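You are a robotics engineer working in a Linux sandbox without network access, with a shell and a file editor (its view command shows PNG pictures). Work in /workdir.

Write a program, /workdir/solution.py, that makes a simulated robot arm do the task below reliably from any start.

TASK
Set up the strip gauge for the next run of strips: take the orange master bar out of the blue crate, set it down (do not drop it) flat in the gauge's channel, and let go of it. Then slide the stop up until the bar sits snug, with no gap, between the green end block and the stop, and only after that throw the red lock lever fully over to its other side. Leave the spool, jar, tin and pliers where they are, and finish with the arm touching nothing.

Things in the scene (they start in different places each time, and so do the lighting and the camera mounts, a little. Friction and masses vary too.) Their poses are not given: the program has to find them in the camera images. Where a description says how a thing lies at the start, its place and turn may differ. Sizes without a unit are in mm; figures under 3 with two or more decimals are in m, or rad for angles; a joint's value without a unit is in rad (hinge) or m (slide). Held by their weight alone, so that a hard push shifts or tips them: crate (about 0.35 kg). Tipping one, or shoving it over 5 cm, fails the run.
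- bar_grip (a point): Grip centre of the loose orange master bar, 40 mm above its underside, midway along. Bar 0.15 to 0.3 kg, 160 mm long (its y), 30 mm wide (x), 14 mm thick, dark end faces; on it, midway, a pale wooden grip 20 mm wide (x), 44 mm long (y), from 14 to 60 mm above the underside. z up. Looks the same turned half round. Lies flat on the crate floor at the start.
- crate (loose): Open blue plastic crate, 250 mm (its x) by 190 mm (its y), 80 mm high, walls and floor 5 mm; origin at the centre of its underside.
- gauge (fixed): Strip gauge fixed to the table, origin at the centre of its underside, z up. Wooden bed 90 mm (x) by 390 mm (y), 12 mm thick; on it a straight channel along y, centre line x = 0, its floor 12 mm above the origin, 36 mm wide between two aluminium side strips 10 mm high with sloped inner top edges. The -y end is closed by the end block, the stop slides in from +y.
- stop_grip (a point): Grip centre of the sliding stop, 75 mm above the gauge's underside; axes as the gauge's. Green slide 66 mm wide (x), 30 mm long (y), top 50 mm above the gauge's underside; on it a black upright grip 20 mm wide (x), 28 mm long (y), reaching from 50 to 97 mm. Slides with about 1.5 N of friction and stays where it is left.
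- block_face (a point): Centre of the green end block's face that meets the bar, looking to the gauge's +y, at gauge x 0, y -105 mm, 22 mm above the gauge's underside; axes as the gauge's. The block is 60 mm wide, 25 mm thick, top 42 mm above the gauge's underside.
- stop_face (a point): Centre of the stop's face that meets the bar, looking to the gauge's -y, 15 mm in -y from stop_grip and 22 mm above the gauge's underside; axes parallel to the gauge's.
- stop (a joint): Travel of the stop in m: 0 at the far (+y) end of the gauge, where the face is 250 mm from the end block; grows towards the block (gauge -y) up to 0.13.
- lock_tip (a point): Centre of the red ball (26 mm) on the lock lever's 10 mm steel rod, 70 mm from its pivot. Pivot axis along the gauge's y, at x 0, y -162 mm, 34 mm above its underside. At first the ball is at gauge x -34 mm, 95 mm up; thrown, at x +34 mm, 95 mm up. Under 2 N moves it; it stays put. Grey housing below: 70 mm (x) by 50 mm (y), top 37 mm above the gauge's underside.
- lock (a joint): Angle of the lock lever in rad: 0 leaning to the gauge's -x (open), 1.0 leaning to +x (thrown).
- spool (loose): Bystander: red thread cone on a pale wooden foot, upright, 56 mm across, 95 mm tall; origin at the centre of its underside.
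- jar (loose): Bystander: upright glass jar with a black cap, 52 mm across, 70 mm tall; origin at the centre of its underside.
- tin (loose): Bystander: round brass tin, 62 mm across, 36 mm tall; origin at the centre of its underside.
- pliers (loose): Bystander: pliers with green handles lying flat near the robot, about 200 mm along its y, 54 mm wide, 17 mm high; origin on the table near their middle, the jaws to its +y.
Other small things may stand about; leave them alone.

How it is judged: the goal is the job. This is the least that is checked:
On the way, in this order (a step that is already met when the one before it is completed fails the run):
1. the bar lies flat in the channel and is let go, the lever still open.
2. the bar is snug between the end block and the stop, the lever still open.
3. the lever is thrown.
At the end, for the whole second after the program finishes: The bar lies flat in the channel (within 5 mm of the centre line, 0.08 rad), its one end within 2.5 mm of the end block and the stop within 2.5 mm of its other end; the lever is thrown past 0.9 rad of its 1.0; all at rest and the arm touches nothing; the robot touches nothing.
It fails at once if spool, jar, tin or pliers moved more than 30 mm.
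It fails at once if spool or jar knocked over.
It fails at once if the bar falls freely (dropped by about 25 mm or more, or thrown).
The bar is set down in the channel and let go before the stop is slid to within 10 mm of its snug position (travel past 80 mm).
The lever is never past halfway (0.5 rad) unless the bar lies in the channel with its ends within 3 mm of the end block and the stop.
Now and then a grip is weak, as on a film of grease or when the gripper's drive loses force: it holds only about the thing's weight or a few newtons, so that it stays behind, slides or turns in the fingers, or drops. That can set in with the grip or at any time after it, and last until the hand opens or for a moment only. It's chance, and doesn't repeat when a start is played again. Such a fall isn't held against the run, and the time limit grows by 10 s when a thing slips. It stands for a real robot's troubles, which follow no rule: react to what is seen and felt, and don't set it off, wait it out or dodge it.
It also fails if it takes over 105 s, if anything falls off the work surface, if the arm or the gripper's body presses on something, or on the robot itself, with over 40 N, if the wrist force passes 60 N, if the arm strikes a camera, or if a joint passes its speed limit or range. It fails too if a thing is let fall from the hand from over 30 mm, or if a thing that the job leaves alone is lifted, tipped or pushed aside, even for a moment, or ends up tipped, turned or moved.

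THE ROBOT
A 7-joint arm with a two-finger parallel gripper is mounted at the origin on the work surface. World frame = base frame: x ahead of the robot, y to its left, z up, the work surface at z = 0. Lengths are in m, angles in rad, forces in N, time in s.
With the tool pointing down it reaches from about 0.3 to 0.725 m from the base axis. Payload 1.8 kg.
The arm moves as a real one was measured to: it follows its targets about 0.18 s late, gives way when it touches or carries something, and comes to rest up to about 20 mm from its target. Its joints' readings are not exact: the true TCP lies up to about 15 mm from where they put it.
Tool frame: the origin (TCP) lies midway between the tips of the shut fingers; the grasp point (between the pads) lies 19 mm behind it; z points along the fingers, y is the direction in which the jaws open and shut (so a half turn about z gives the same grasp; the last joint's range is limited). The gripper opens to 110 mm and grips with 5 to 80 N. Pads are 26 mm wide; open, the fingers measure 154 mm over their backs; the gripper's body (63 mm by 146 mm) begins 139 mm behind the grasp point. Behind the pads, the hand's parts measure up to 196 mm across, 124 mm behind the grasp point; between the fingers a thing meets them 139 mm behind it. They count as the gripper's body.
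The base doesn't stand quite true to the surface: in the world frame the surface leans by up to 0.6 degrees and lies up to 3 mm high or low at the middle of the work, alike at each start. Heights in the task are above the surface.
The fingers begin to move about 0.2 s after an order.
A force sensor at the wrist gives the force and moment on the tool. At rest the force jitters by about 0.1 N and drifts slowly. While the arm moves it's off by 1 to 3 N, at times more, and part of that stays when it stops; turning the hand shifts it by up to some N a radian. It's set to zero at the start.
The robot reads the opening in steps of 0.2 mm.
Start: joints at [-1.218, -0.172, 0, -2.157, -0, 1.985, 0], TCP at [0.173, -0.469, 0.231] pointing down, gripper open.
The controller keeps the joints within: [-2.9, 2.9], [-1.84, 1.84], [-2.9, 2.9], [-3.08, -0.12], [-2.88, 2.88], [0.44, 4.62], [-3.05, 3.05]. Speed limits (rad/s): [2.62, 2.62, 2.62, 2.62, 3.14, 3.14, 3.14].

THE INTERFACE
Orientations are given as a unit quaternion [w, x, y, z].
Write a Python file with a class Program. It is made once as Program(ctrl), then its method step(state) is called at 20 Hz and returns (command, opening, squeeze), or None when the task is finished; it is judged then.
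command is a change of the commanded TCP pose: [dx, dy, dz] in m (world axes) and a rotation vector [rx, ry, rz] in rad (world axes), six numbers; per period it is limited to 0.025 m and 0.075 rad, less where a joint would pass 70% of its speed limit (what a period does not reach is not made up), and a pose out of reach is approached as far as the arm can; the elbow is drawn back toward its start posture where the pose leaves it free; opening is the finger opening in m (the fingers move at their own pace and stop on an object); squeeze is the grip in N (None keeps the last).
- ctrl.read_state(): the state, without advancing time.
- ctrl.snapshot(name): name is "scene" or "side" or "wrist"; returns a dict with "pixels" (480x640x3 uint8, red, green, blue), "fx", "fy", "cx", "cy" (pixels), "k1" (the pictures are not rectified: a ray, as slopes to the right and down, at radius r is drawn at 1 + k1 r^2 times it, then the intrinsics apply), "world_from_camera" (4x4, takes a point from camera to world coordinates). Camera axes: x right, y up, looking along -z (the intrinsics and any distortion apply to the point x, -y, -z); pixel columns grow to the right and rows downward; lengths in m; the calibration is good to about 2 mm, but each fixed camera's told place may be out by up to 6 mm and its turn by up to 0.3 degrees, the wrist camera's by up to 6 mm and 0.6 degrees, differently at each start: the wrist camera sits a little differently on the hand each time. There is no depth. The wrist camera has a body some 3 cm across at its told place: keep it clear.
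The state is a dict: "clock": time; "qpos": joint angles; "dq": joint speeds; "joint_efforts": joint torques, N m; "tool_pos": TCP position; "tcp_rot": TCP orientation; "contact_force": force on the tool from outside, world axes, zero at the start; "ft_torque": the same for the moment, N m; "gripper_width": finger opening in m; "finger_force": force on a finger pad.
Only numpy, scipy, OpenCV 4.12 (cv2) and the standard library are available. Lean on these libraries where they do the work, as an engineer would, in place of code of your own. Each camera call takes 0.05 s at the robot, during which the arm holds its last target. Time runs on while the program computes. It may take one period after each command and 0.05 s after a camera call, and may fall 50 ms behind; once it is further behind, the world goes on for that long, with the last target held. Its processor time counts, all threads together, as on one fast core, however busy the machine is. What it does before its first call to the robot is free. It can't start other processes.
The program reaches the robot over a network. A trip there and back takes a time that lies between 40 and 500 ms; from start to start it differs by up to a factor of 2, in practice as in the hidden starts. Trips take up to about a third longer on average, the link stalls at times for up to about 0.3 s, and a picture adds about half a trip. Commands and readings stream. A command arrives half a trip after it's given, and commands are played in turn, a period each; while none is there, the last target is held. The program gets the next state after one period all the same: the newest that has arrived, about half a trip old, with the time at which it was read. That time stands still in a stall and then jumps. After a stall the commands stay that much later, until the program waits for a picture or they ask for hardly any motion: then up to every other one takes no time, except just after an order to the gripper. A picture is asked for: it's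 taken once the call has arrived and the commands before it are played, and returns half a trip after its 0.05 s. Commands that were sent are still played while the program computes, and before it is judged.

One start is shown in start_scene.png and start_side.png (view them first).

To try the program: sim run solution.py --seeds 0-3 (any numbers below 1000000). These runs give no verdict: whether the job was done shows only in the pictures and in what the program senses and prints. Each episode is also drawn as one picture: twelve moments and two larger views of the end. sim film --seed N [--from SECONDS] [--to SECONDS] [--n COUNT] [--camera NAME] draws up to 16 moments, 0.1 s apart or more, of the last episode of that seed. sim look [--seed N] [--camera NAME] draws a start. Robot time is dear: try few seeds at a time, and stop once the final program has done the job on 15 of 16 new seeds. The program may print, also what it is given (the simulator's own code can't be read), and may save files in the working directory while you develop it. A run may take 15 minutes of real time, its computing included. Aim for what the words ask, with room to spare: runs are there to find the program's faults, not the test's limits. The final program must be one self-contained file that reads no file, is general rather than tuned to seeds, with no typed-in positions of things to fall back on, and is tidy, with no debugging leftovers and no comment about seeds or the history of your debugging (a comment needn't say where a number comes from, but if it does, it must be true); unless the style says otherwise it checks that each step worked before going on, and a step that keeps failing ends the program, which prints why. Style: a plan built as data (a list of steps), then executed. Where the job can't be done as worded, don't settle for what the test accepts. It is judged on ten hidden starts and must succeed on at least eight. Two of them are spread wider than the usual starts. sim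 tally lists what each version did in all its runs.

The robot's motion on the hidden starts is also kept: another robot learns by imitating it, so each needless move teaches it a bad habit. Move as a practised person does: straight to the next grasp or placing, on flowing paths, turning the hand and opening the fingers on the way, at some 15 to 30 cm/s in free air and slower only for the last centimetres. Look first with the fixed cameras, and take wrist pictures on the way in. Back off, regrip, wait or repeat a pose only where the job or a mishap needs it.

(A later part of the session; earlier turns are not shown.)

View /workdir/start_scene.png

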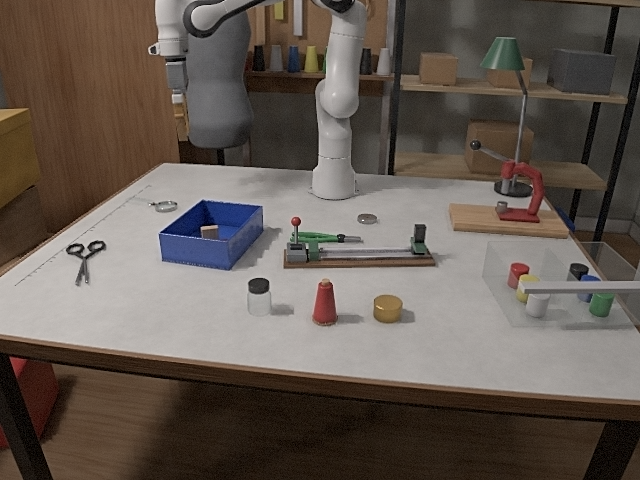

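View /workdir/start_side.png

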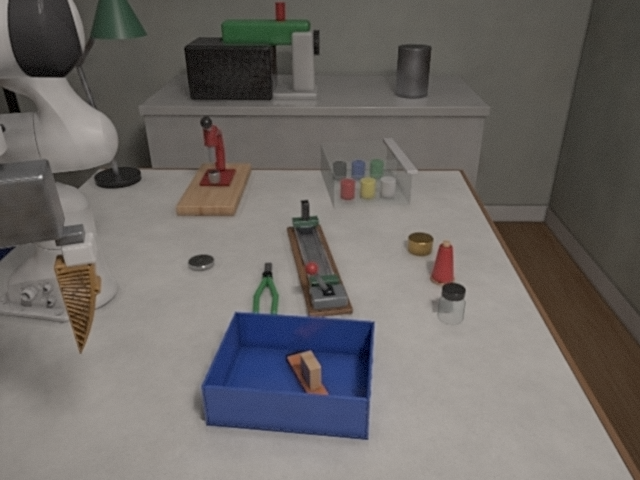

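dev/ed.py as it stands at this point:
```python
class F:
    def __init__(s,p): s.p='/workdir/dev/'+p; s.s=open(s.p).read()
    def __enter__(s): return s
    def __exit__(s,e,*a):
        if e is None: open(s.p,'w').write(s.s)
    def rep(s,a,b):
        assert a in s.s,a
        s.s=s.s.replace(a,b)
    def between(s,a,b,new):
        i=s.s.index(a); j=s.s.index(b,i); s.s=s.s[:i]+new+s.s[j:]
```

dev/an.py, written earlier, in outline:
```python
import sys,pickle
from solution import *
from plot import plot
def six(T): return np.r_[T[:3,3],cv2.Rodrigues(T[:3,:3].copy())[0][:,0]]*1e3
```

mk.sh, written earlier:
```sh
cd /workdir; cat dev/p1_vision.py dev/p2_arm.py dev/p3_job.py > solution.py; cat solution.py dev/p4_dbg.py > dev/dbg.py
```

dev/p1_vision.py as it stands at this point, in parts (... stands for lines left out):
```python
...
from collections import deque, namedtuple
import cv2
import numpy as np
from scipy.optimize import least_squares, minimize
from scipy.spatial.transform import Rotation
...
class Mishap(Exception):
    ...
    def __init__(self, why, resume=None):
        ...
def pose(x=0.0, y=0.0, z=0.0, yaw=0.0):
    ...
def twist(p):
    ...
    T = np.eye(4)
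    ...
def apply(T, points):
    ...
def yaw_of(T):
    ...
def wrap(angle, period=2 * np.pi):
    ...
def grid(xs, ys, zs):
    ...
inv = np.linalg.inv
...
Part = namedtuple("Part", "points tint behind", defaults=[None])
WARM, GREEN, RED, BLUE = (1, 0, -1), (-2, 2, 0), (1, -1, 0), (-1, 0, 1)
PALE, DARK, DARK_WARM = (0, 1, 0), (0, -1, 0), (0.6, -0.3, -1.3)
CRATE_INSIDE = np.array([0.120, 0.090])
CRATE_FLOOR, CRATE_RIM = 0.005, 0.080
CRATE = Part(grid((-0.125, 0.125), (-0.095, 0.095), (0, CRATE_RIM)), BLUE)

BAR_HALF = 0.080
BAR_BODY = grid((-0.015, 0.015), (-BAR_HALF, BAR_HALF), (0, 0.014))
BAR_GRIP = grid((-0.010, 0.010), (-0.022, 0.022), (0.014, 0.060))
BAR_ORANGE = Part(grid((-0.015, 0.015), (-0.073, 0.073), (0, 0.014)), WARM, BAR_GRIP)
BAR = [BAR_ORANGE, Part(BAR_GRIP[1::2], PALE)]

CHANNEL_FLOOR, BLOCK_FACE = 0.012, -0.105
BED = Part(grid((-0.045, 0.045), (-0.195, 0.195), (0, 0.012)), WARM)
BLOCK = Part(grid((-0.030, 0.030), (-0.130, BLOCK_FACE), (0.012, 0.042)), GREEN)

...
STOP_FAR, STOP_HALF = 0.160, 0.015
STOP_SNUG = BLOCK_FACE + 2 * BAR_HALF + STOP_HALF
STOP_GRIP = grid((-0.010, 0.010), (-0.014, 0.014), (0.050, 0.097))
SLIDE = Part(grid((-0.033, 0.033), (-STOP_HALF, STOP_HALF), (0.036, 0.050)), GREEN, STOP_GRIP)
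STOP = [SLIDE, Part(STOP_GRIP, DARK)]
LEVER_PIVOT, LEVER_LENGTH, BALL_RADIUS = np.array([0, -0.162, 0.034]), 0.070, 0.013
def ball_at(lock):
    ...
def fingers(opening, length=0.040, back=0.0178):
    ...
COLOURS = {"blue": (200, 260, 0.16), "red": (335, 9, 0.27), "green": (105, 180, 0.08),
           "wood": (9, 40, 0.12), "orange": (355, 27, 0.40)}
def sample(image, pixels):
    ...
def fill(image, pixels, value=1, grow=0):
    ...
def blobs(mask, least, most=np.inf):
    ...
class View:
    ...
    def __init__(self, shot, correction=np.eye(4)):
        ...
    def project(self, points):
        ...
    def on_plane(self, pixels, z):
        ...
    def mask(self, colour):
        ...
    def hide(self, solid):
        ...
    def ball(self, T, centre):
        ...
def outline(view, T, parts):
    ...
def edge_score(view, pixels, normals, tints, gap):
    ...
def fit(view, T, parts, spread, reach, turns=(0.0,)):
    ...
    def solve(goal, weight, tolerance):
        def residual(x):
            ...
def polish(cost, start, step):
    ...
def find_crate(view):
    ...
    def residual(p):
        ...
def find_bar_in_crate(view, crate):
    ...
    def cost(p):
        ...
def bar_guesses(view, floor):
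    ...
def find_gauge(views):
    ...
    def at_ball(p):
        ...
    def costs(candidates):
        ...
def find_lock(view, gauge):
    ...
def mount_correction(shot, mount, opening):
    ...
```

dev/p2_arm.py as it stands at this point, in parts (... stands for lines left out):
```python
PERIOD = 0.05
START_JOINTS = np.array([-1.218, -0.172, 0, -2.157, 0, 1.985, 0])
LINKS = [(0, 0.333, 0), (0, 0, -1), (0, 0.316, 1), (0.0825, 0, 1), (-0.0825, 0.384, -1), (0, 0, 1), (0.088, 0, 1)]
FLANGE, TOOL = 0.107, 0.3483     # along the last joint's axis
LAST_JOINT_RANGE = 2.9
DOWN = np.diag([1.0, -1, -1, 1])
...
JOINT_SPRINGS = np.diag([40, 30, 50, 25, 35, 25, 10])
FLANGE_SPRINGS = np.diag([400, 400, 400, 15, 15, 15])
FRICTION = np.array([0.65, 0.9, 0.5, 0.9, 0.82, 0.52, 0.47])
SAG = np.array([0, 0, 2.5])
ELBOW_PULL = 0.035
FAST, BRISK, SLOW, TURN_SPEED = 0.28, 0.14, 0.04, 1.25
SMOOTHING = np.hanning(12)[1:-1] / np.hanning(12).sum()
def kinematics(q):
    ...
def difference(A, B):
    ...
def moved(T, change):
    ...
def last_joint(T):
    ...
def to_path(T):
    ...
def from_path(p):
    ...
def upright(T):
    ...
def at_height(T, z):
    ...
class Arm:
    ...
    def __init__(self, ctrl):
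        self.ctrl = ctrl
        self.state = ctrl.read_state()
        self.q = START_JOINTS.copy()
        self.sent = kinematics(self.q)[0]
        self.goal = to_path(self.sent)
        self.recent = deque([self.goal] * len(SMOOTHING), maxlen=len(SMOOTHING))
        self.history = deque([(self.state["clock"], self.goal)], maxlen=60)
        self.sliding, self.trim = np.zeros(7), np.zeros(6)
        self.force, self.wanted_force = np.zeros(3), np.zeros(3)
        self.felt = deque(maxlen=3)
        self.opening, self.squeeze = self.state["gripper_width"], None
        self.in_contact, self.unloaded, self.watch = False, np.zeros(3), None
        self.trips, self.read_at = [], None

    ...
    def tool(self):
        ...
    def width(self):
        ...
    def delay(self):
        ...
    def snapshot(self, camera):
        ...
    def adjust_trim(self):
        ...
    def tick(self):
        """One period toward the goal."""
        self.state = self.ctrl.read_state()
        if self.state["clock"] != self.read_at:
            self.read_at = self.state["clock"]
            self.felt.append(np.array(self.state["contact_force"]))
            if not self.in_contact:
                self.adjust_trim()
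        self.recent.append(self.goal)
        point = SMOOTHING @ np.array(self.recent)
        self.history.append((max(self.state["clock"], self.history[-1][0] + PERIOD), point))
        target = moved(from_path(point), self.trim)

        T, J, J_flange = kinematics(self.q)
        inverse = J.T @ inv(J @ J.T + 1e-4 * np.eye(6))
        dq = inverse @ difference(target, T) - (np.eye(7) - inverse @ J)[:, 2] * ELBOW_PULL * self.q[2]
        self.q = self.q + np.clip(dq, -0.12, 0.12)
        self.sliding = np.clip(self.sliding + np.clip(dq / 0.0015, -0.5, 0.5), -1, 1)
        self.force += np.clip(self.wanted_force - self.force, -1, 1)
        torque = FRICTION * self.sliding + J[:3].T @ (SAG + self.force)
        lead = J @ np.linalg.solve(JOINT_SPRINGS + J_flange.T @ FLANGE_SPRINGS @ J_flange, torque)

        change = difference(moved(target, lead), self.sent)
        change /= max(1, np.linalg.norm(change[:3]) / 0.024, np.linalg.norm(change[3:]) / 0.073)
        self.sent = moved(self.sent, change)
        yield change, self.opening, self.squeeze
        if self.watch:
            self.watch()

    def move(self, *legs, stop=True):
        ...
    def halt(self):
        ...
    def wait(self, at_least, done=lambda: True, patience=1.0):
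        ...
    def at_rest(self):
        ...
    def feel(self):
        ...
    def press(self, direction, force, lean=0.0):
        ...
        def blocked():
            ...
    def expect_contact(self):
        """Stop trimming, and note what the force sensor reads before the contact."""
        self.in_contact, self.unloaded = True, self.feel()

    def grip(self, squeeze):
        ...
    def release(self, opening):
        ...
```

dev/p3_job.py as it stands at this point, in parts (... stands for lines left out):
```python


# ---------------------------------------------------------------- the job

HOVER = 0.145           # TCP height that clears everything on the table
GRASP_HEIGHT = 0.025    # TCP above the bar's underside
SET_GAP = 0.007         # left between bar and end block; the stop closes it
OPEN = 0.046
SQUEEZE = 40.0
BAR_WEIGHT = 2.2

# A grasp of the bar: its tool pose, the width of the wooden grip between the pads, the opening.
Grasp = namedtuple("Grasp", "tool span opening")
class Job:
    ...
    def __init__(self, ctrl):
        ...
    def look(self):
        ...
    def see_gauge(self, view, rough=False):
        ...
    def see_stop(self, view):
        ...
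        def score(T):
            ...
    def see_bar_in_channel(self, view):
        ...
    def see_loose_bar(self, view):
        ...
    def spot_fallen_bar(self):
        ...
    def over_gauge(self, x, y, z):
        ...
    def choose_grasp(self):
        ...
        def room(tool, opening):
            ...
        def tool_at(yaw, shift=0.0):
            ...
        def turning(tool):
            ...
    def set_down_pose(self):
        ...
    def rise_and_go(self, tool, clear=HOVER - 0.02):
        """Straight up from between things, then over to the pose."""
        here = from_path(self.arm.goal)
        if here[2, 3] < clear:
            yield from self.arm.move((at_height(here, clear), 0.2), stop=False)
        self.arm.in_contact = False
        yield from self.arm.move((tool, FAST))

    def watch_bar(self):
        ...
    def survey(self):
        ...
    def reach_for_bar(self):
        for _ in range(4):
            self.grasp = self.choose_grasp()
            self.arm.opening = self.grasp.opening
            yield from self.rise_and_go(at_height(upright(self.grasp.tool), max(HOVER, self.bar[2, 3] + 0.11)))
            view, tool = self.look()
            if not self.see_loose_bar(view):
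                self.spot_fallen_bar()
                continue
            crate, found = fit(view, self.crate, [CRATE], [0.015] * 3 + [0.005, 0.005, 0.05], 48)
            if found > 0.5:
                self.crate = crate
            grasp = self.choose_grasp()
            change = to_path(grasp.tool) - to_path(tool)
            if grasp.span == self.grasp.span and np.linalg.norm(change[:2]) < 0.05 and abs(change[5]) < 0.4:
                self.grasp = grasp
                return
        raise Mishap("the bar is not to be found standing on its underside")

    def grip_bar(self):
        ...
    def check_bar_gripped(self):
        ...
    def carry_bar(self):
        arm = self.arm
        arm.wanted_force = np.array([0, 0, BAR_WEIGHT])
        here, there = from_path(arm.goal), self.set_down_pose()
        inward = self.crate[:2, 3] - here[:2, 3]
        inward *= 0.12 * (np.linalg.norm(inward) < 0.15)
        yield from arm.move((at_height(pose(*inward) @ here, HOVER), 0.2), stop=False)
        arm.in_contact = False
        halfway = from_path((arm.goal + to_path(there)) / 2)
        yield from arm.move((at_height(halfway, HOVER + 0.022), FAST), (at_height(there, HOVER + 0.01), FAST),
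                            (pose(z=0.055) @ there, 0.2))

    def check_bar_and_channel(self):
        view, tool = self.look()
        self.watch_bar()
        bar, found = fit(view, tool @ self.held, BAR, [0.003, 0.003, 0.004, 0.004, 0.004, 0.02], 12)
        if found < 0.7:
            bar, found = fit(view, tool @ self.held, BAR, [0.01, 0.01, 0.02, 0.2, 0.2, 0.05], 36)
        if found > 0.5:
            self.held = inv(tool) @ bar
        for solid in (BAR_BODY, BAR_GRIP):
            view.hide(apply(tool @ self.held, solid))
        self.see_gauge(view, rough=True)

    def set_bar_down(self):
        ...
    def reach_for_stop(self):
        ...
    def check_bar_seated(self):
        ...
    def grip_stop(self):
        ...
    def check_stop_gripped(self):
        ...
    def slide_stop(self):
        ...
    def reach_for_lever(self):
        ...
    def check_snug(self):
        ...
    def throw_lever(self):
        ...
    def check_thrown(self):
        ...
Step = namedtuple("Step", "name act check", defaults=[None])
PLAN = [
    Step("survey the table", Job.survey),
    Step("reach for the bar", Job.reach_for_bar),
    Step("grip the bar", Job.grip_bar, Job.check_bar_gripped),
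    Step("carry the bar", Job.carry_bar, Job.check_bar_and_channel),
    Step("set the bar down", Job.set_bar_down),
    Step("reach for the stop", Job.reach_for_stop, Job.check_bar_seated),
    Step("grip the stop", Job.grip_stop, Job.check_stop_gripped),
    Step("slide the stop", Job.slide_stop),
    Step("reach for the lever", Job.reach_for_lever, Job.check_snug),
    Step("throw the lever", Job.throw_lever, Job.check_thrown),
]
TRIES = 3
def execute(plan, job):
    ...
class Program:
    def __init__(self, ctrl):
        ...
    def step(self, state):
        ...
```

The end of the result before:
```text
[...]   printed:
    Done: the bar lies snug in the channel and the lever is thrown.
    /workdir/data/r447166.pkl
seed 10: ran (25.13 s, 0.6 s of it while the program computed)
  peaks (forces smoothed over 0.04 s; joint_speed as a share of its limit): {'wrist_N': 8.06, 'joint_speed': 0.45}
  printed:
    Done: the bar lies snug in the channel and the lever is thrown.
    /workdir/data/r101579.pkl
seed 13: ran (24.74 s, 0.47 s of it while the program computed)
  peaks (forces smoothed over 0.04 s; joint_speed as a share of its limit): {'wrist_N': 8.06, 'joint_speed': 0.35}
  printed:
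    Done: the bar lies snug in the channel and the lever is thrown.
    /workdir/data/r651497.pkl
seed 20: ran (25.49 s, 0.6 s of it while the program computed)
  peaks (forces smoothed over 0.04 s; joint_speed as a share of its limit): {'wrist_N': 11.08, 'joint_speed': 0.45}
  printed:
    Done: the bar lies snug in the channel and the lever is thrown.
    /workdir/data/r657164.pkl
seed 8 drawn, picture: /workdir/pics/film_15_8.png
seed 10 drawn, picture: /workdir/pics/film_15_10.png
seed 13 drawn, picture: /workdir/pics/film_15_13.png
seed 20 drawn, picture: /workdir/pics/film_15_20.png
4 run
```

```bash
cd /workdir; python3 dev/an.py 101579 651497 657164 447166
```

View /workdir/pics/p.png

View /workdir/pics/w.png

```text
101579 delay 0.42428571428571427
    0.0 survey the table     err [-0.7  1.5 -1.6  3.2  1.2  0. ] lock 0.00 
    1.0 reach for the bar    err [-0.7  1.5 -1.6  3.2  1.2  0. ] lock 0.00 
    3.3 grip the bar         err [ 0.7  4.  -0.4 -2.3 -0.1  4.3] lock 0.00 
    5.3 carry the bar        err [-0.4  0.4 -0.6  0.7  0.2  0.4] lock 0.00 [  -2.4    0.    24.4    0.     0.  3141.6]
    8.5 set the bar down     err [-0.3 -0.4 -4.6  1.7  3.2 -8.3] lock 0.00 [  -4.1   -0.4   24.    79.4  -26.4 3139.8]
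   10.7 reach for the stop   err [ 0.3 -0.2  4.6  2.8 -2.2  0. ] lock 0.00 
   13.2 grip the stop        err [-1.8  1.1  1.2 -1.  -1.7 12.4] lock 0.00 
   15.0 slide the stop       err [-1.9  0.2 -1.7  0.1  5.5  0.2] lock 0.00 
   17.1 reach for the lever  err [-1.2 -1.2 -2.  -1.3  3.9 -0.6] lock 0.00 
   18.7 throw the lever      err [ 1.2 -3.1  2.7  0.5 -0.4 -3.1] lock 0.00 
   23.7 end                  err [-0.2  3.1 -5.8  0.3  5.7  4.1] lock 0.98 
    pic 2 fingers q0.97 [-4.3 -1.5 -3.2 -1.2  2.9  2.7] 
    pic 3 bar q0.96 [-16.5  -1.8   1.1  -1.6   1.9  14.5] 
    pic 3 crate q0.48 [ 4.3 17.7  4.5 -3.8 -0.1 33.6] 
    pic 4 bar q0.68 [ 1.8 -0.5  1.  -0.   2.7  5.4] 
    pic 4 bar q0.80 [  1.6  -0.4   0.4 -16.8  50.6   0.6] 
    pic 4 gauge q0.56 [13.2 -9.7  3.9 -4.6 -8.1 40.6] 
    pic 5 gauge q0.92 [ 5.9 -0.  -1.6 -0.3 -0.1 -0.2] 
    pic 5 bar q0.89 [ -6.5  -0.4  -0.7   0.3   1.3 -27.8] [   0.5  -17.5   13.    -1.9   -0.1 3114. ]
    pic 5 stop q0.71 [-0.8  0.8 -1.   0.1 -0.7  0.2] [ -0.8 144.8  -1.    0.1  -0.7   0.2]
    pic 6 gauge q0.90 [-5.9 -2.4  0.1 -2.2 -3.8 -0.9] 
    pic 6 bar q0.89 [-3.6 -1.4 -2.3 -0.3 -1.6  0.4] [  2.4 -24.    9.6   2.    2.2   1.4]
    pic 6 stop q0.66 [-0.5 -0.5 -0.9  0.2 -0.3  0. ] [-0.5 69.5 -0.9  0.2 -0.3  0. ]
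    pic 7 gauge q0.77 [-4.3 -2.6 -2.7 -0.5 -2.7 -0.4] 
651497 delay 0.42428571428571427
    0.0 survey the table     err [-0.8  1.5 -1.6  3.2  1.2  0.4] lock 0.00 
    0.9 reach for the bar    err [-0.8  1.5 -1.6  3.2  1.2  0.4] lock 0.00 
    3.7 grip the bar         err [ 0.8  6.  -3.2  0.4  0.2  8.4] lock 0.00 
    5.7 carry the bar        err [-0.2  0.5 -1.6 -0.2  2.3 -2. ] lock 0.00 [   0.2    0.    23.5    0.     0.  1570.8]
    8.8 set the bar down     err [-2.6 -1.6 -5.9 -0.6  7.  -2.1] lock 0.00 [  -2.4    0.    21.2    1.3    1.4 1569.1]
   10.9 reach for the stop   err [ 1.2 -0.3  7.8 -2.4 -2.4  0.8] lock 0.00 
   12.7 grip the stop        err [-1.1  4.6  1.8  0.8 -3.6  3.3] lock 0.00 
   14.6 slide the stop       err [-0.9 -0.1 -1.2 -0.4  3.7 -0.9] lock 0.00 
   16.8 reach for the lever  err [-0.9 -0.9 -1.5 -2.1  3.3 -0.8] lock 0.00 
   18.3 throw the lever      err [ 1.6 -4.8  2.8 -0.5 -2.4 -5. ] lock 0.00 
   23.3 end                  err [ 0.8  2.  -5.5  0.4  3.9  2.2] lock 0.99 
    pic 2 fingers q0.90 [ 2.4  0.9  2.8 -0.6 -1.3 -1. ] 
    pic 3 bar q0.83 [-12.1   5.4   1.9   1.4   2.5   0.4] 
    pic 3 crate q0.91 [  5.4 -15.8   3.1  -2.8  -0.2  22.7] 
    pic 4 bar q0.94 [ 0.  -2.6  2.3  1.8 -0.   1.7] 
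    pic 4 gauge q0.99 [12.6 -3.4  1.  -5.4 -4.9 19.6] 
    pic 5 gauge q0.87 [ 4.8  1.1  0.5  0.  -0.1  1. ] 
    pic 5 bar q0.79 [-7.5  2.5  0.2 -0.2 -0.2  0.3] [   2.7  -21.6   11.6    0.4   -0.2 3140.9]
    pic 5 stop q0.82 [-0.9 -0.5 -0.8  0.3 -0.8 -0.1] [ -0.9 157.5  -0.8   0.3  -0.8  -0.1]
    pic 6 gauge q0.91 [-5.7 -2.5  0.5 -0.8 -4.4 -0.5] 
    pic 6 bar q0.84 [-2.9 -1.2 -2.2 -0.3  0.1  0.2] [  2.9 -23.7   9.3   0.5   4.4   0.7]
    pic 6 stop q0.85 [-0.4  0.3 -1.3  0.2 -0.2  0.1] [-0.4 70.3 -1.3  0.2 -0.2  0.1]
    pic 7 gauge q0.80 [-4.2 -2.4 -1.3 -2.3 -2.7 -0.4] 
657164 delay 0.41235714285714287
    0.0 survey the table     err [-0.7  1.5 -1.6  3.3  1.2 -0.6] lock 0.00 
    0.9 reach for the bar    err [-0.7  1.5 -1.6  3.3  1.2 -0.6] lock 0.00 
    3.5 grip the bar         err [ 1.8  5.2 -1.9  2.5 -3.6 -8.4] lock 0.00 
    5.6 carry the bar        err [-0.6  0.6 -0.6  1.5  0.8 -2.8] lock 0.00 [-2.4  0.  24.   0.   0.   0. ]
    8.9 set the bar down     err [-1.  -1.7 -4.3  1.3  5.2 -0.5] lock 0.00 [ 0.6  1.  17.5  2.1 24.7 -4.5]
   11.1 reach for the stop   err [ 1.1  0.1  5.2  2.2 -3.8 -1.4] lock 0.00 
   13.6 grip the stop        err [-2.2  0.7  0.6 -1.6 -1.  12. ] lock 0.00 
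   15.4 slide the stop       err [-1.9  0.  -2.  -1.4  6.1 -2. ] lock 0.00 
   17.6 reach for the lever  err [-0.3 -1.8 -2.3 -4.1  3.1 -1.4] lock 0.00 
   19.1 throw the lever      err [ 2.3 -3.2  3.   0.4  0.4 -4.8] lock 0.00 
   24.0 end                  err [-0.5  2.8 -5.8 -0.5  7.6  2.7] lock 0.99 
    pic 2 fingers q0.90 [-0.7  0.4  2.5 -1.1  0.8  1.9] 
    pic 3 bar q0.93 [  4.9   3.4  -4.1  -1.1   0.3 127. ] 
    pic 3 crate q1.00 [ 2.1 -1.8  2.7 -0.3 -0.7 11.9] 
    pic 4 bar q0.68 [ 2.8 -1.   6.3  0.2 -0.2  5.3] 
    pic 4 bar q0.79 [  3.   -1.    6.5   2.1 -24.7   4.5] 
    pic 4 gauge q0.64 [ 6.3  1.9  3.3 -3.6 -7.7 20.4] 
    pic 5 gauge q0.86 [ 7.1  2.1 -2.2 -0.2  0.  -1.7] 
    pic 5 bar q0.79 [  8.1   1.2   0.3   0.5  -1.2 -19.2] [  1.1 -18.9  14.5   0.7  -1.2 -17.4]
    pic 5 stop q0.80 [-0.7  1.1 -1.   0.5 -0.4  0.1] [ -0.7 151.1  -1.    0.5  -0.4   0.1]
    pic 6 gauge q0.90 [-5.3 -3.1  0.1  0.3 -4.  -0.8] 
    pic 6 bar q0.83 [-3.1 -2.2 -1.1  0.3 -1.6  2.3] [  2.2 -24.1  10.9   0.1   2.4   3.1]
    pic 6 stop q0.82 [-0.7  1.1 -0.9  0.2 -0.7  0.1] [-0.7 71.1 -0.9  0.2 -0.7  0.1]
    pic 7 gauge q0.77 [-4.1 -2.2 -2.1 -0.6 -3.3 -0.4] 
447166 delay 0.43021428571428566
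    0.0 survey the table     err [-0.8  1.5 -1.6  3.3  1.2  0. ] lock 0.00 
    1.0 reach for the bar    err [-0.8  1.5 -1.6  3.3  1.2  0. ] lock 0.00 
    3.8 grip the bar         err [ 0.7  4.7 -1.4 -1.2 -2.2  3.9] lock 0.00 
    5.8 carry the bar        err [-0.5  0.6 -1.   1.5  0.5 -0.9] lock 0.00 [  -2.2    0.    24.     0.    -0.  3141.6]
    9.2 set the bar down     err [-0.7 -1.3 -5.6  0.5  5.5 -4.4] lock 0.00 [  -3.7    0.1   22.3   77.    -5.  3135.8]
   11.3 reach for the stop   err [ 0.3  0.3  4.6  0.7 -2.4 -0.4] lock 0.00 
   13.9 grip the stop        err [-1.7  0.7  1.1 -0.6 -1.7 10. ] lock 0.00 
   15.7 slide the stop       err [-1.4 -0.  -1.6 -1.4  4.6 -2.1] lock 0.00 
   17.9 reach for the lever  err [-0.1 -1.2 -2.  -3.5  2.  -0.7] lock 0.00 
   19.5 throw the lever      err [ 3.2 -2.5  3.5  1.  -0.2 -4.8] lock 0.00 
   24.5 end                  err [-0.7  3.  -4.8 -0.5  6.5  2.6] lock 0.99 
    pic 2 fingers q0.90 [-2.5 -0.6  0.9 -1.1 -0.1 -4.3] 
    pic 3 bar q0.97 [-2.5 -5.   0.5 -1.3  1.2 17.4] 
    pic 3 crate q0.99 [ 6.4 -3.2  4.5 -4.7 -0.4 26. ] 
    pic 4 bar q0.64 [ 1.7  0.1  1.9 -0.1  1.3  6.3] 
    pic 4 bar q0.74 [ 1.5  0.1  1.7 -3.2 49.1  4.9] 
    pic 4 gauge q0.63 [ 6.7  2.   3.4 -4.1 -6.3 21.3] 
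    pic 5 gauge q0.87 [ 5.3  1.9 -2.3 -0.3 -0.  -3.6] 
    pic 5 bar q0.96 [ -6.6  -1.1   0.4  -0.4   1.  -14.9] [   1.3  -18.8   14.6   -1.5   -1.  3130.3]
    pic 5 stop q0.78 [-0.5  1.2 -1.2  0.6 -0.4 -0. ] [ -0.5 155.2  -1.2   0.6  -0.4  -0. ]
    pic 6 gauge q0.92 [-4.9 -3.6  0.   0.4 -3.7  2.2] 
    pic 6 bar q0.93 [-2.7 -3.  -0.8  0.3 -1.3 -0.5] [  2.2 -24.3  11.2  -0.1   2.4  -2.7]
    pic 6 stop q0.82 [-0.3  1.  -1.2  0.1 -0.1  0.1] [-0.3 71.  -1.2  0.1 -0.1  0.1]
    pic 7 gauge q0.77 [-4.  -1.6 -1.5 -1.1 -2.1  0.2]
```

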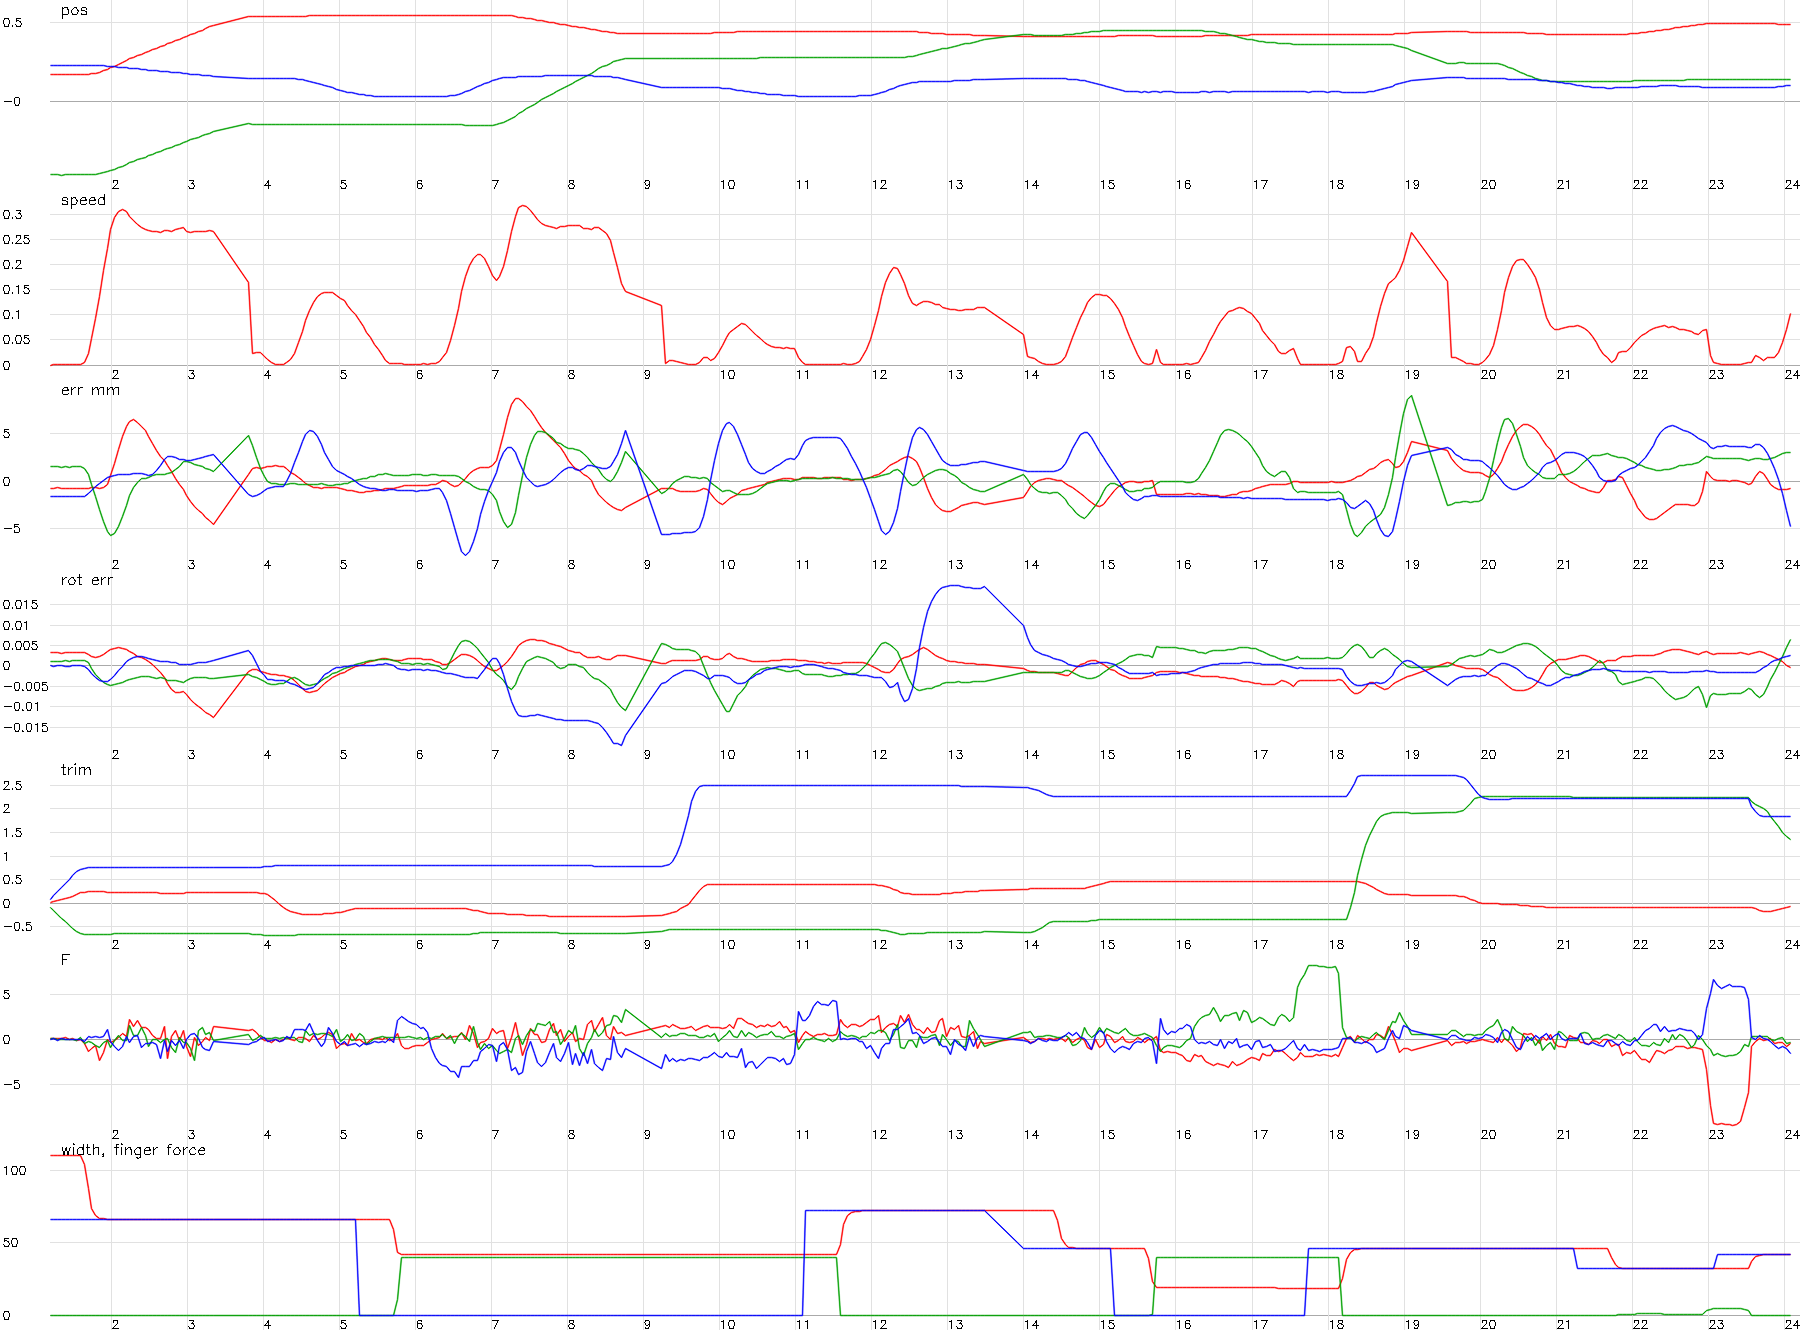

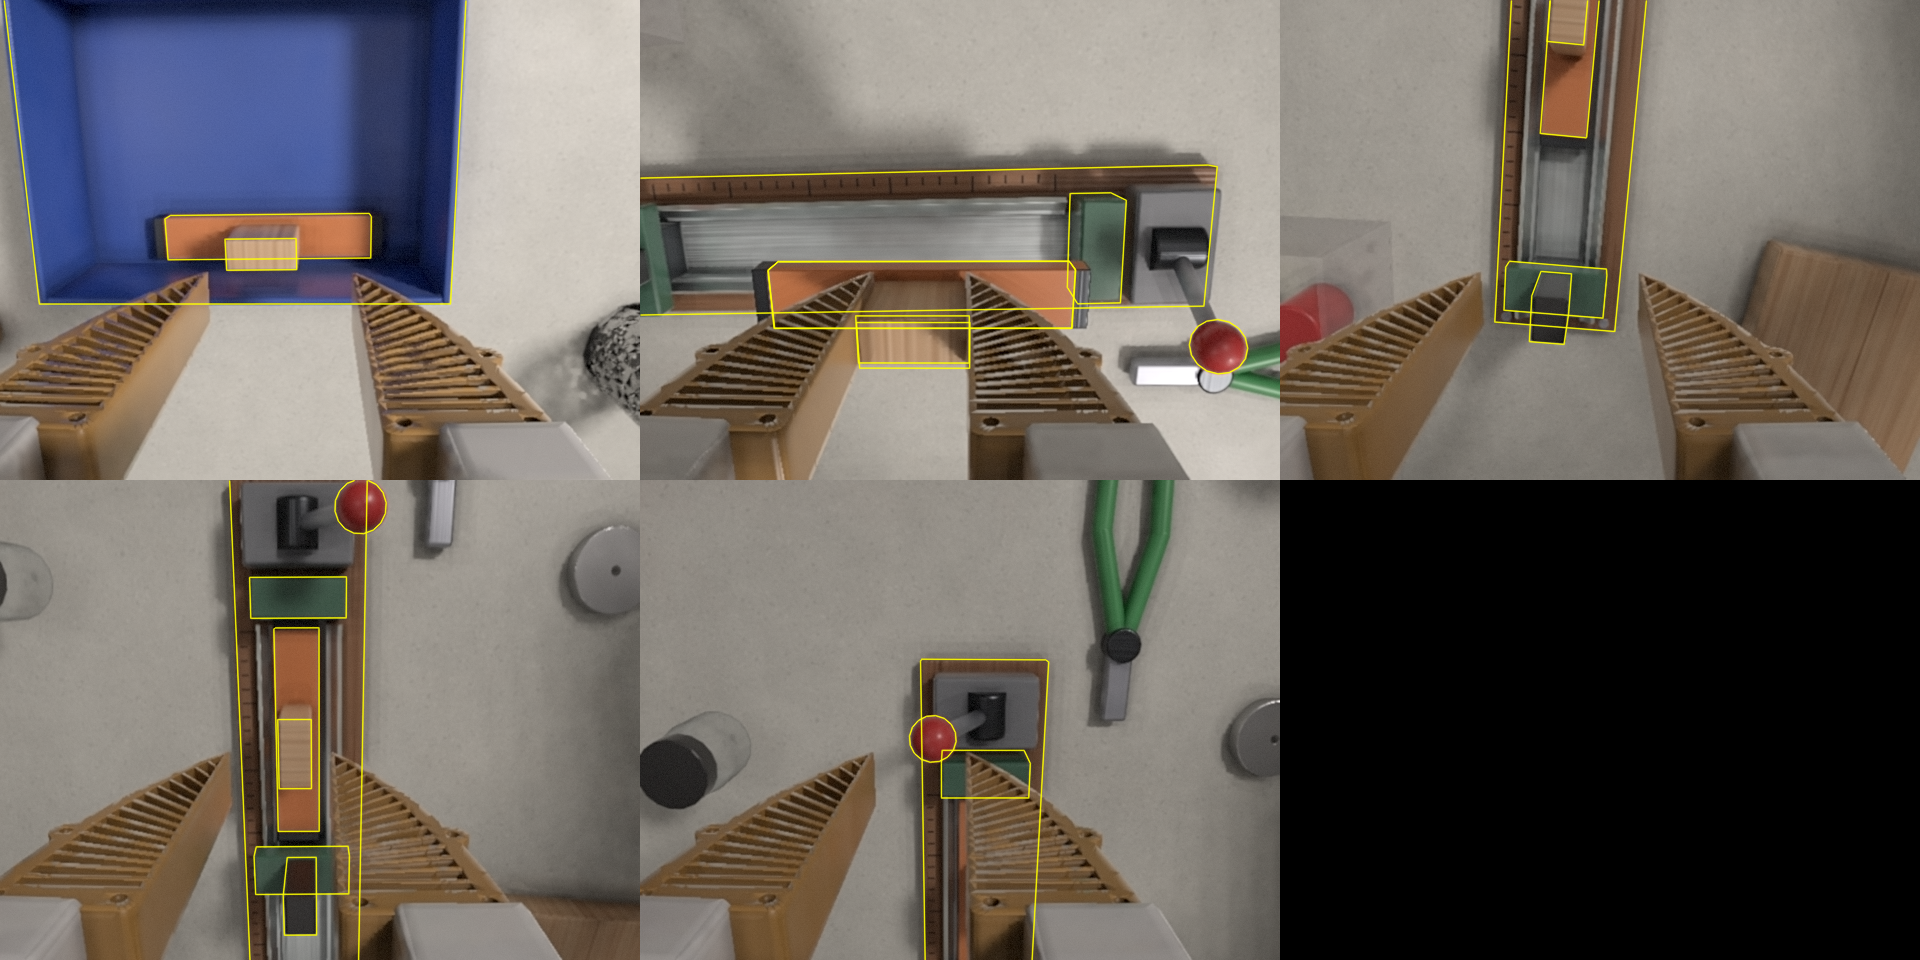

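```bash
cd /workdir/dev; python3 - <<'E'
from ed import F
with F('p1_vision.py') as f:
    f.rep("(-0.073, 0.073)","(-0.0725, 0.0725)")
with F('p2_arm.py') as f:
    f.rep("self.in_contact, self.unloaded, self.watch = False, np.zeros(3), None","self.free_from, self.unloaded, self.watch = 0.0, np.zeros(3), None")
    f.rep("if not self.in_contact:","if self.read_at > self.free_from:")
    f.rep("        self.in_contact, self.unloaded = True, self.feel()\n",'''        self.free_from, self.unloaded = np.inf, self.feel()

    def leave_contact(self):
        """Trim again, once the readings have caught up with the move out of the contact."""
        self.free_from = min(self.free_from, self.history[-1][0] + self.delay)
''')
with F('p3_job.py') as f:
    f.rep("arm.in_contact = False","arm.leave_contact()")
    f.rep("SET_GAP = 0.007 ","SET_GAP = 0.009 ")
    f.between("        if found < 0.7:\n            bar, found = fit(view, tool","        if found > 0.5:\n            self.held",'''        if found < 0.6:
            slid, slid_found = fit(view, tool @ self.held, BAR, [0.01, 0.01, 0.02, 0.2, 0.2, 0.05], 36)
            if slid_found > found + 0.15:
                bar, found = slid, slid_found
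''')
E
cat > p5_inj.py <<'E'

import random
_P=Program
class Program(_P):
    def __init__(s,c):
        super().__init__(c); s.at=random.Random(time.time_ns()).choice(CASES); s.n=None; print('inject',s.at)
    def step(s,st):
        r=super().step(st)
        if r is None: return r
        if s.n is None and _L['ev'][-1][0]==s.at[0]: s.n=0
        if s.n is not None:
            s.n+=1
            if s.at[1]<=s.n<s.at[1]+s.at[2] and r[1]==0: return r[0],s.job.grasp.span+.004,r[2]
        return r
E
cat > inj.sh <<'E'
cd /workdir; sh dev/mk.sh; (cat dev/dbg.py; echo "CASES=[$1]"; cat dev/p5_inj.py) > dev/inj_$2.py; sim run dev/inj_$2.py --seeds $2
E
sh inj.sh '("carry the bar",1,12)' 11; sh inj.sh '("carry the bar",22,6)' 12;  sh inj.sh '("carry the bar",30,6)' 15; sh inj.sh '("slide the stop",12,12)' 14
```

```text
seed 11: ran (31.11 s, 0.57 s of it while the program computed)
  peaks (forces smoothed over 0.04 s; joint_speed as a share of its limit): {'wrist_N': 10.59, 'joint_speed': 0.56}
  printed:
    inject ('carry the bar', 1, 12)
    'carry the bar': the bar slipped from the fingers; trying again.
    Done: the bar lies snug in the channel and the lever is thrown.
    /workdir/data/r289711.pkl
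seed 11 drawn, picture: /workdir/pics/film_16_11.png
1 run
seed 12: ran (36.58 s, 3.08 s of it while the program computed)
  peaks (forces smoothed over 0.04 s; joint_speed as a share of its limit): {'wrist_N': 2.78, 'joint_speed': 0.36}
  printed:
    inject ('carry the bar', 22, 6)
    'carry the bar': the bar slipped from the fingers; trying again.
    'reach for the bar': the bar is not to be found standing on its underside; trying again.
    'reach for the bar': the bar is not to be found standing on its underside; trying again.
    Giving up: 'reach for the bar' failed 3 times: the bar is not to be found standing on its underside.
    /workdir/data/r324033.pkl
seed 12 drawn, picture: /workdir/pics/film_17_12.png
1 run
seed 15: ran (37.08 s, 2.76 s of it while the program computed)
  peaks (forces smoothed over 0.04 s; joint_speed as a share of its limit): {'wrist_N': 4.19, 'joint_speed': 0.29}
  printed:
    inject ('carry the bar', 30, 6)
    'carry the bar': the bar slipped from the fingers; trying again.
    'reach for the bar': the bar is not to be found standing on its underside; trying again.
    'reach for the bar': the bar is not to be found standing on its underside; trying again.
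    Giving up: 'reach for the bar' failed 3 times: the bar is not to be found standing on its underside.
    /workdir/data/r951316.pkl
seed 15 drawn, picture: /workdir/pics/film_18_15.png
1 run
seed 14: ran (33.77 s, 0.64 s of it while the program computed)
  peaks (forces smoothed over 0.04 s; joint_speed as a share of its limit): {'wrist_N': 9.08, 'joint_speed': 0.34}
  printed:
    inject ('slide the stop', 12, 12)
    'reach for the lever': the bar is not snug, gaps 7.6 and 26.4 mm; trying again.
    Done: the bar lies snug in the channel and the lever is thrown.
    /workdir/data/r627742.pkl
seed 14 drawn, picture: /workdir/pics/film_19_14.png
1 run
```

```bash
cd /workdir; python3 dev/an.py 324033 >/dev/null; python3 -c "
import cv2,pickle,numpy as np
r=[]
for n in ('324033','951316'):
    P=pickle.load(open('data/r%s.pkl'%n,'rb'))['pics']; r.append(np.hstack([p[1]['pixels'][...,::-1] for p in P[4:7]]))
cv2.imwrite('pics/z.png',np.vstack(r))"; python3 dev/an.py 289711 | head -18
```

View /workdir/pics/z.png

```text
289711 delay 0.4005000000000001
    0.0 survey the table     err [-0.7  1.5 -1.6  3.3  1.2 -1. ] lock 0.00 
    0.9 reach for the bar    err [-0.7  1.5 -1.6  3.3  1.2 -1. ] lock 0.00 
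    5.6 grip the bar         err [ 0.3 -0.6  0.6 -1.4  1.6 10.9] lock 0.00 
    7.6 carry the bar        err [-0.4  0.5 -0.5  0.3  0.4  0.6] lock 0.00 [    0.4     0.     24.5     0.      0.  -1570.8]
    9.3 reach for the bar    err [ 5.6  4.4  5.4 -4.  -7.3 31.5] lock 0.00 
   10.6 grip the bar         err [ -1.7  -1.9  -0.2   2.7  -1.3 -15.9] lock 0.00 
   12.6 carry the bar        err [-0.6  1.5 -0.7 -0.3  0.8  1.7] lock 0.00 [    0.6     0.     24.4     0.      0.  -1570.8]
   15.9 set the bar down     err [-1.6  0.  -5.3  1.1  9.7  0.3] lock 0.00 [    1.1     0.1    23.8     0.4    -0.5 -1573.4]
   17.9 reach for the stop   err [ 1.1  0.3 10.4 -3.5 -4.3  1.3] lock 0.00 
   19.6 grip the stop        err [-2.6  3.5  0.1  1.4 -1.4  2.6] lock 0.00 
   21.3 slide the stop       err [-1.2  0.6 -1.5 -0.6  4.  -0.7] lock 0.00 
   23.3 reach for the lever  err [-1.4 -0.6 -2.  -5.   3.   0. ] lock 0.00 
   24.8 throw the lever      err [ 2.4 -5.8  3.7 -2.7  0.2 -4.4] lock 0.00 
   29.7 end                  err [ 0.4  1.4 -6.2 -1.   6.   2.4] lock 0.99 
    pic 2 fingers q0.88 [ 1.1 -2.4 -3.2 -2.1 -2.  -2. ] 
    pic 3 bar q0.64 [ 29.5  36.2 -11.1  -0.    1.7 296.5] 
    pic 3 bar q0.79 [ 0.1  5.1  0.  -1.1  2.4 -8.8]
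```

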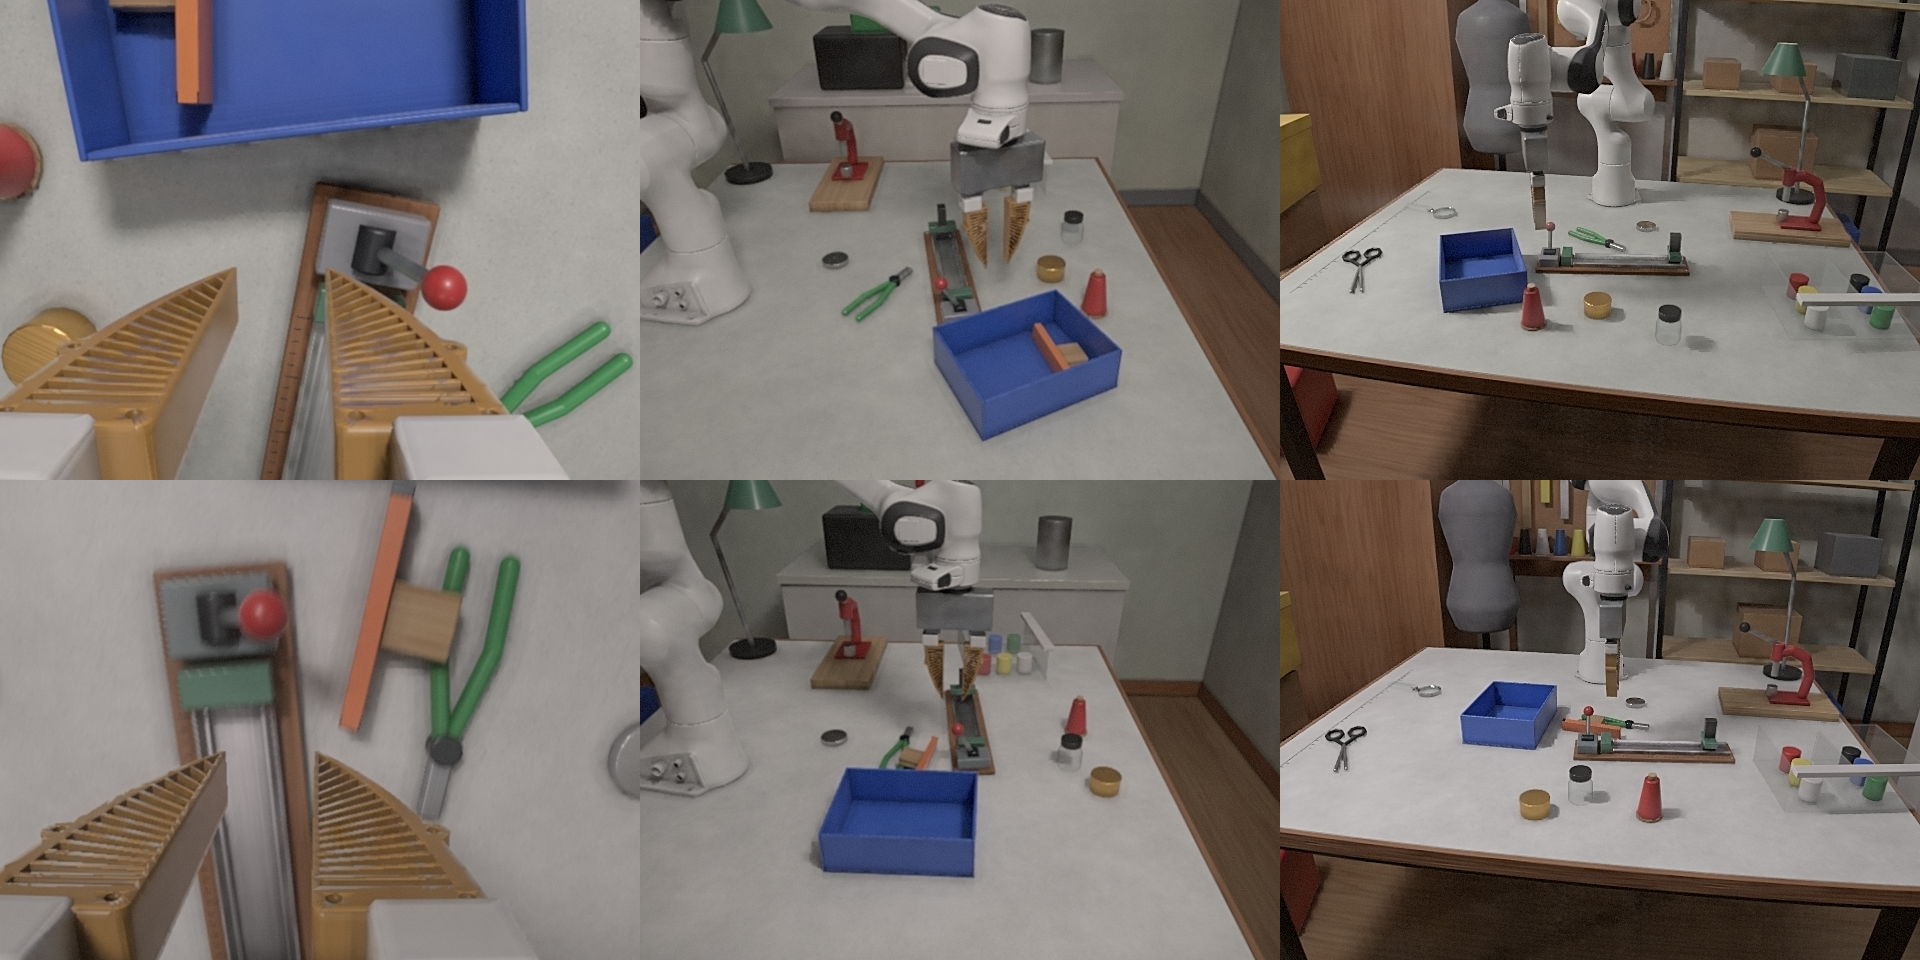

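```bash
cd /workdir; cat > dev/t7.py <<'E'
import glob
from an import *
ims=[]
for f in sorted(glob.glob('data/r*.pkl'))+sorted(glob.glob('data/snap*')):
    d=pickle.load(open(f,'rb')); S=[d['pics'][i][1] for i in (0,1)] if 'pics' in d else [d['scene'],d['side']]
    V=[View(s) for s in S]; import time; t=time.time(); C=find_crate(V[1]); B=find_bar_in_crate(V[1],C); t=time.time()-t
    ref=[e[3]['bar'] for e in d.get('ev',[]) if e[0]=='grip the bar']
    if ref: print(f,(ref[0]-B)[:2,3]*1e3,round(wrap(yaw_of(ref[0])-yaw_of(B),np.pi),2),round(t,2))
    im=cv2.resize(S[1]['pixels'][...,::-1],None,fx=2,fy=2); v=V[1]
    for x in (BAR_ORANGE.points[1::2],BAR_GRIP[1::2]): cv2.polylines(im,[cv2.convexHull((v.project(apply(B,x))*32).astype(np.int32))],True,(0,255,255),1,cv2.LINE_AA,4)
    u,w=(v.project(C[:3,3]+[0,0,.04])*2).astype(int); ims.append(cv2.getRectSubPix(im,(340,220),(float(u),float(w-20))))
ims+=[ims[0]*0]*(-len(ims)%6)
cv2.imwrite('pics/z.png',np.vstack([np.hstack(ims[i:i+6]) for i in range(0,len(ims),6)]))
E
python3 dev/t7.py
```

View /workdir/pics/z.png

```text
data/r101579.pkl [  7.5 -15.2] 0.02 0.13
data/r289711.pkl [-46.8  40.7] 0.29 0.1
data/r324033.pkl [ 14.2 -10.3] 0.06 0.13
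data/r447166.pkl [ 5.6 -0.7] 0.02 0.17
data/r456525.pkl [ 1.4 -4.8] 0.01 0.17
data/r627742.pkl [7.7 1.6] 0.08 0.2
data/r651497.pkl [  6.5 -11.5] -0.01 0.15
data/r657164.pkl [4. 4.] 0.12 0.13
data/r951316.pkl [5.  1.7] -0.04 0.12
```

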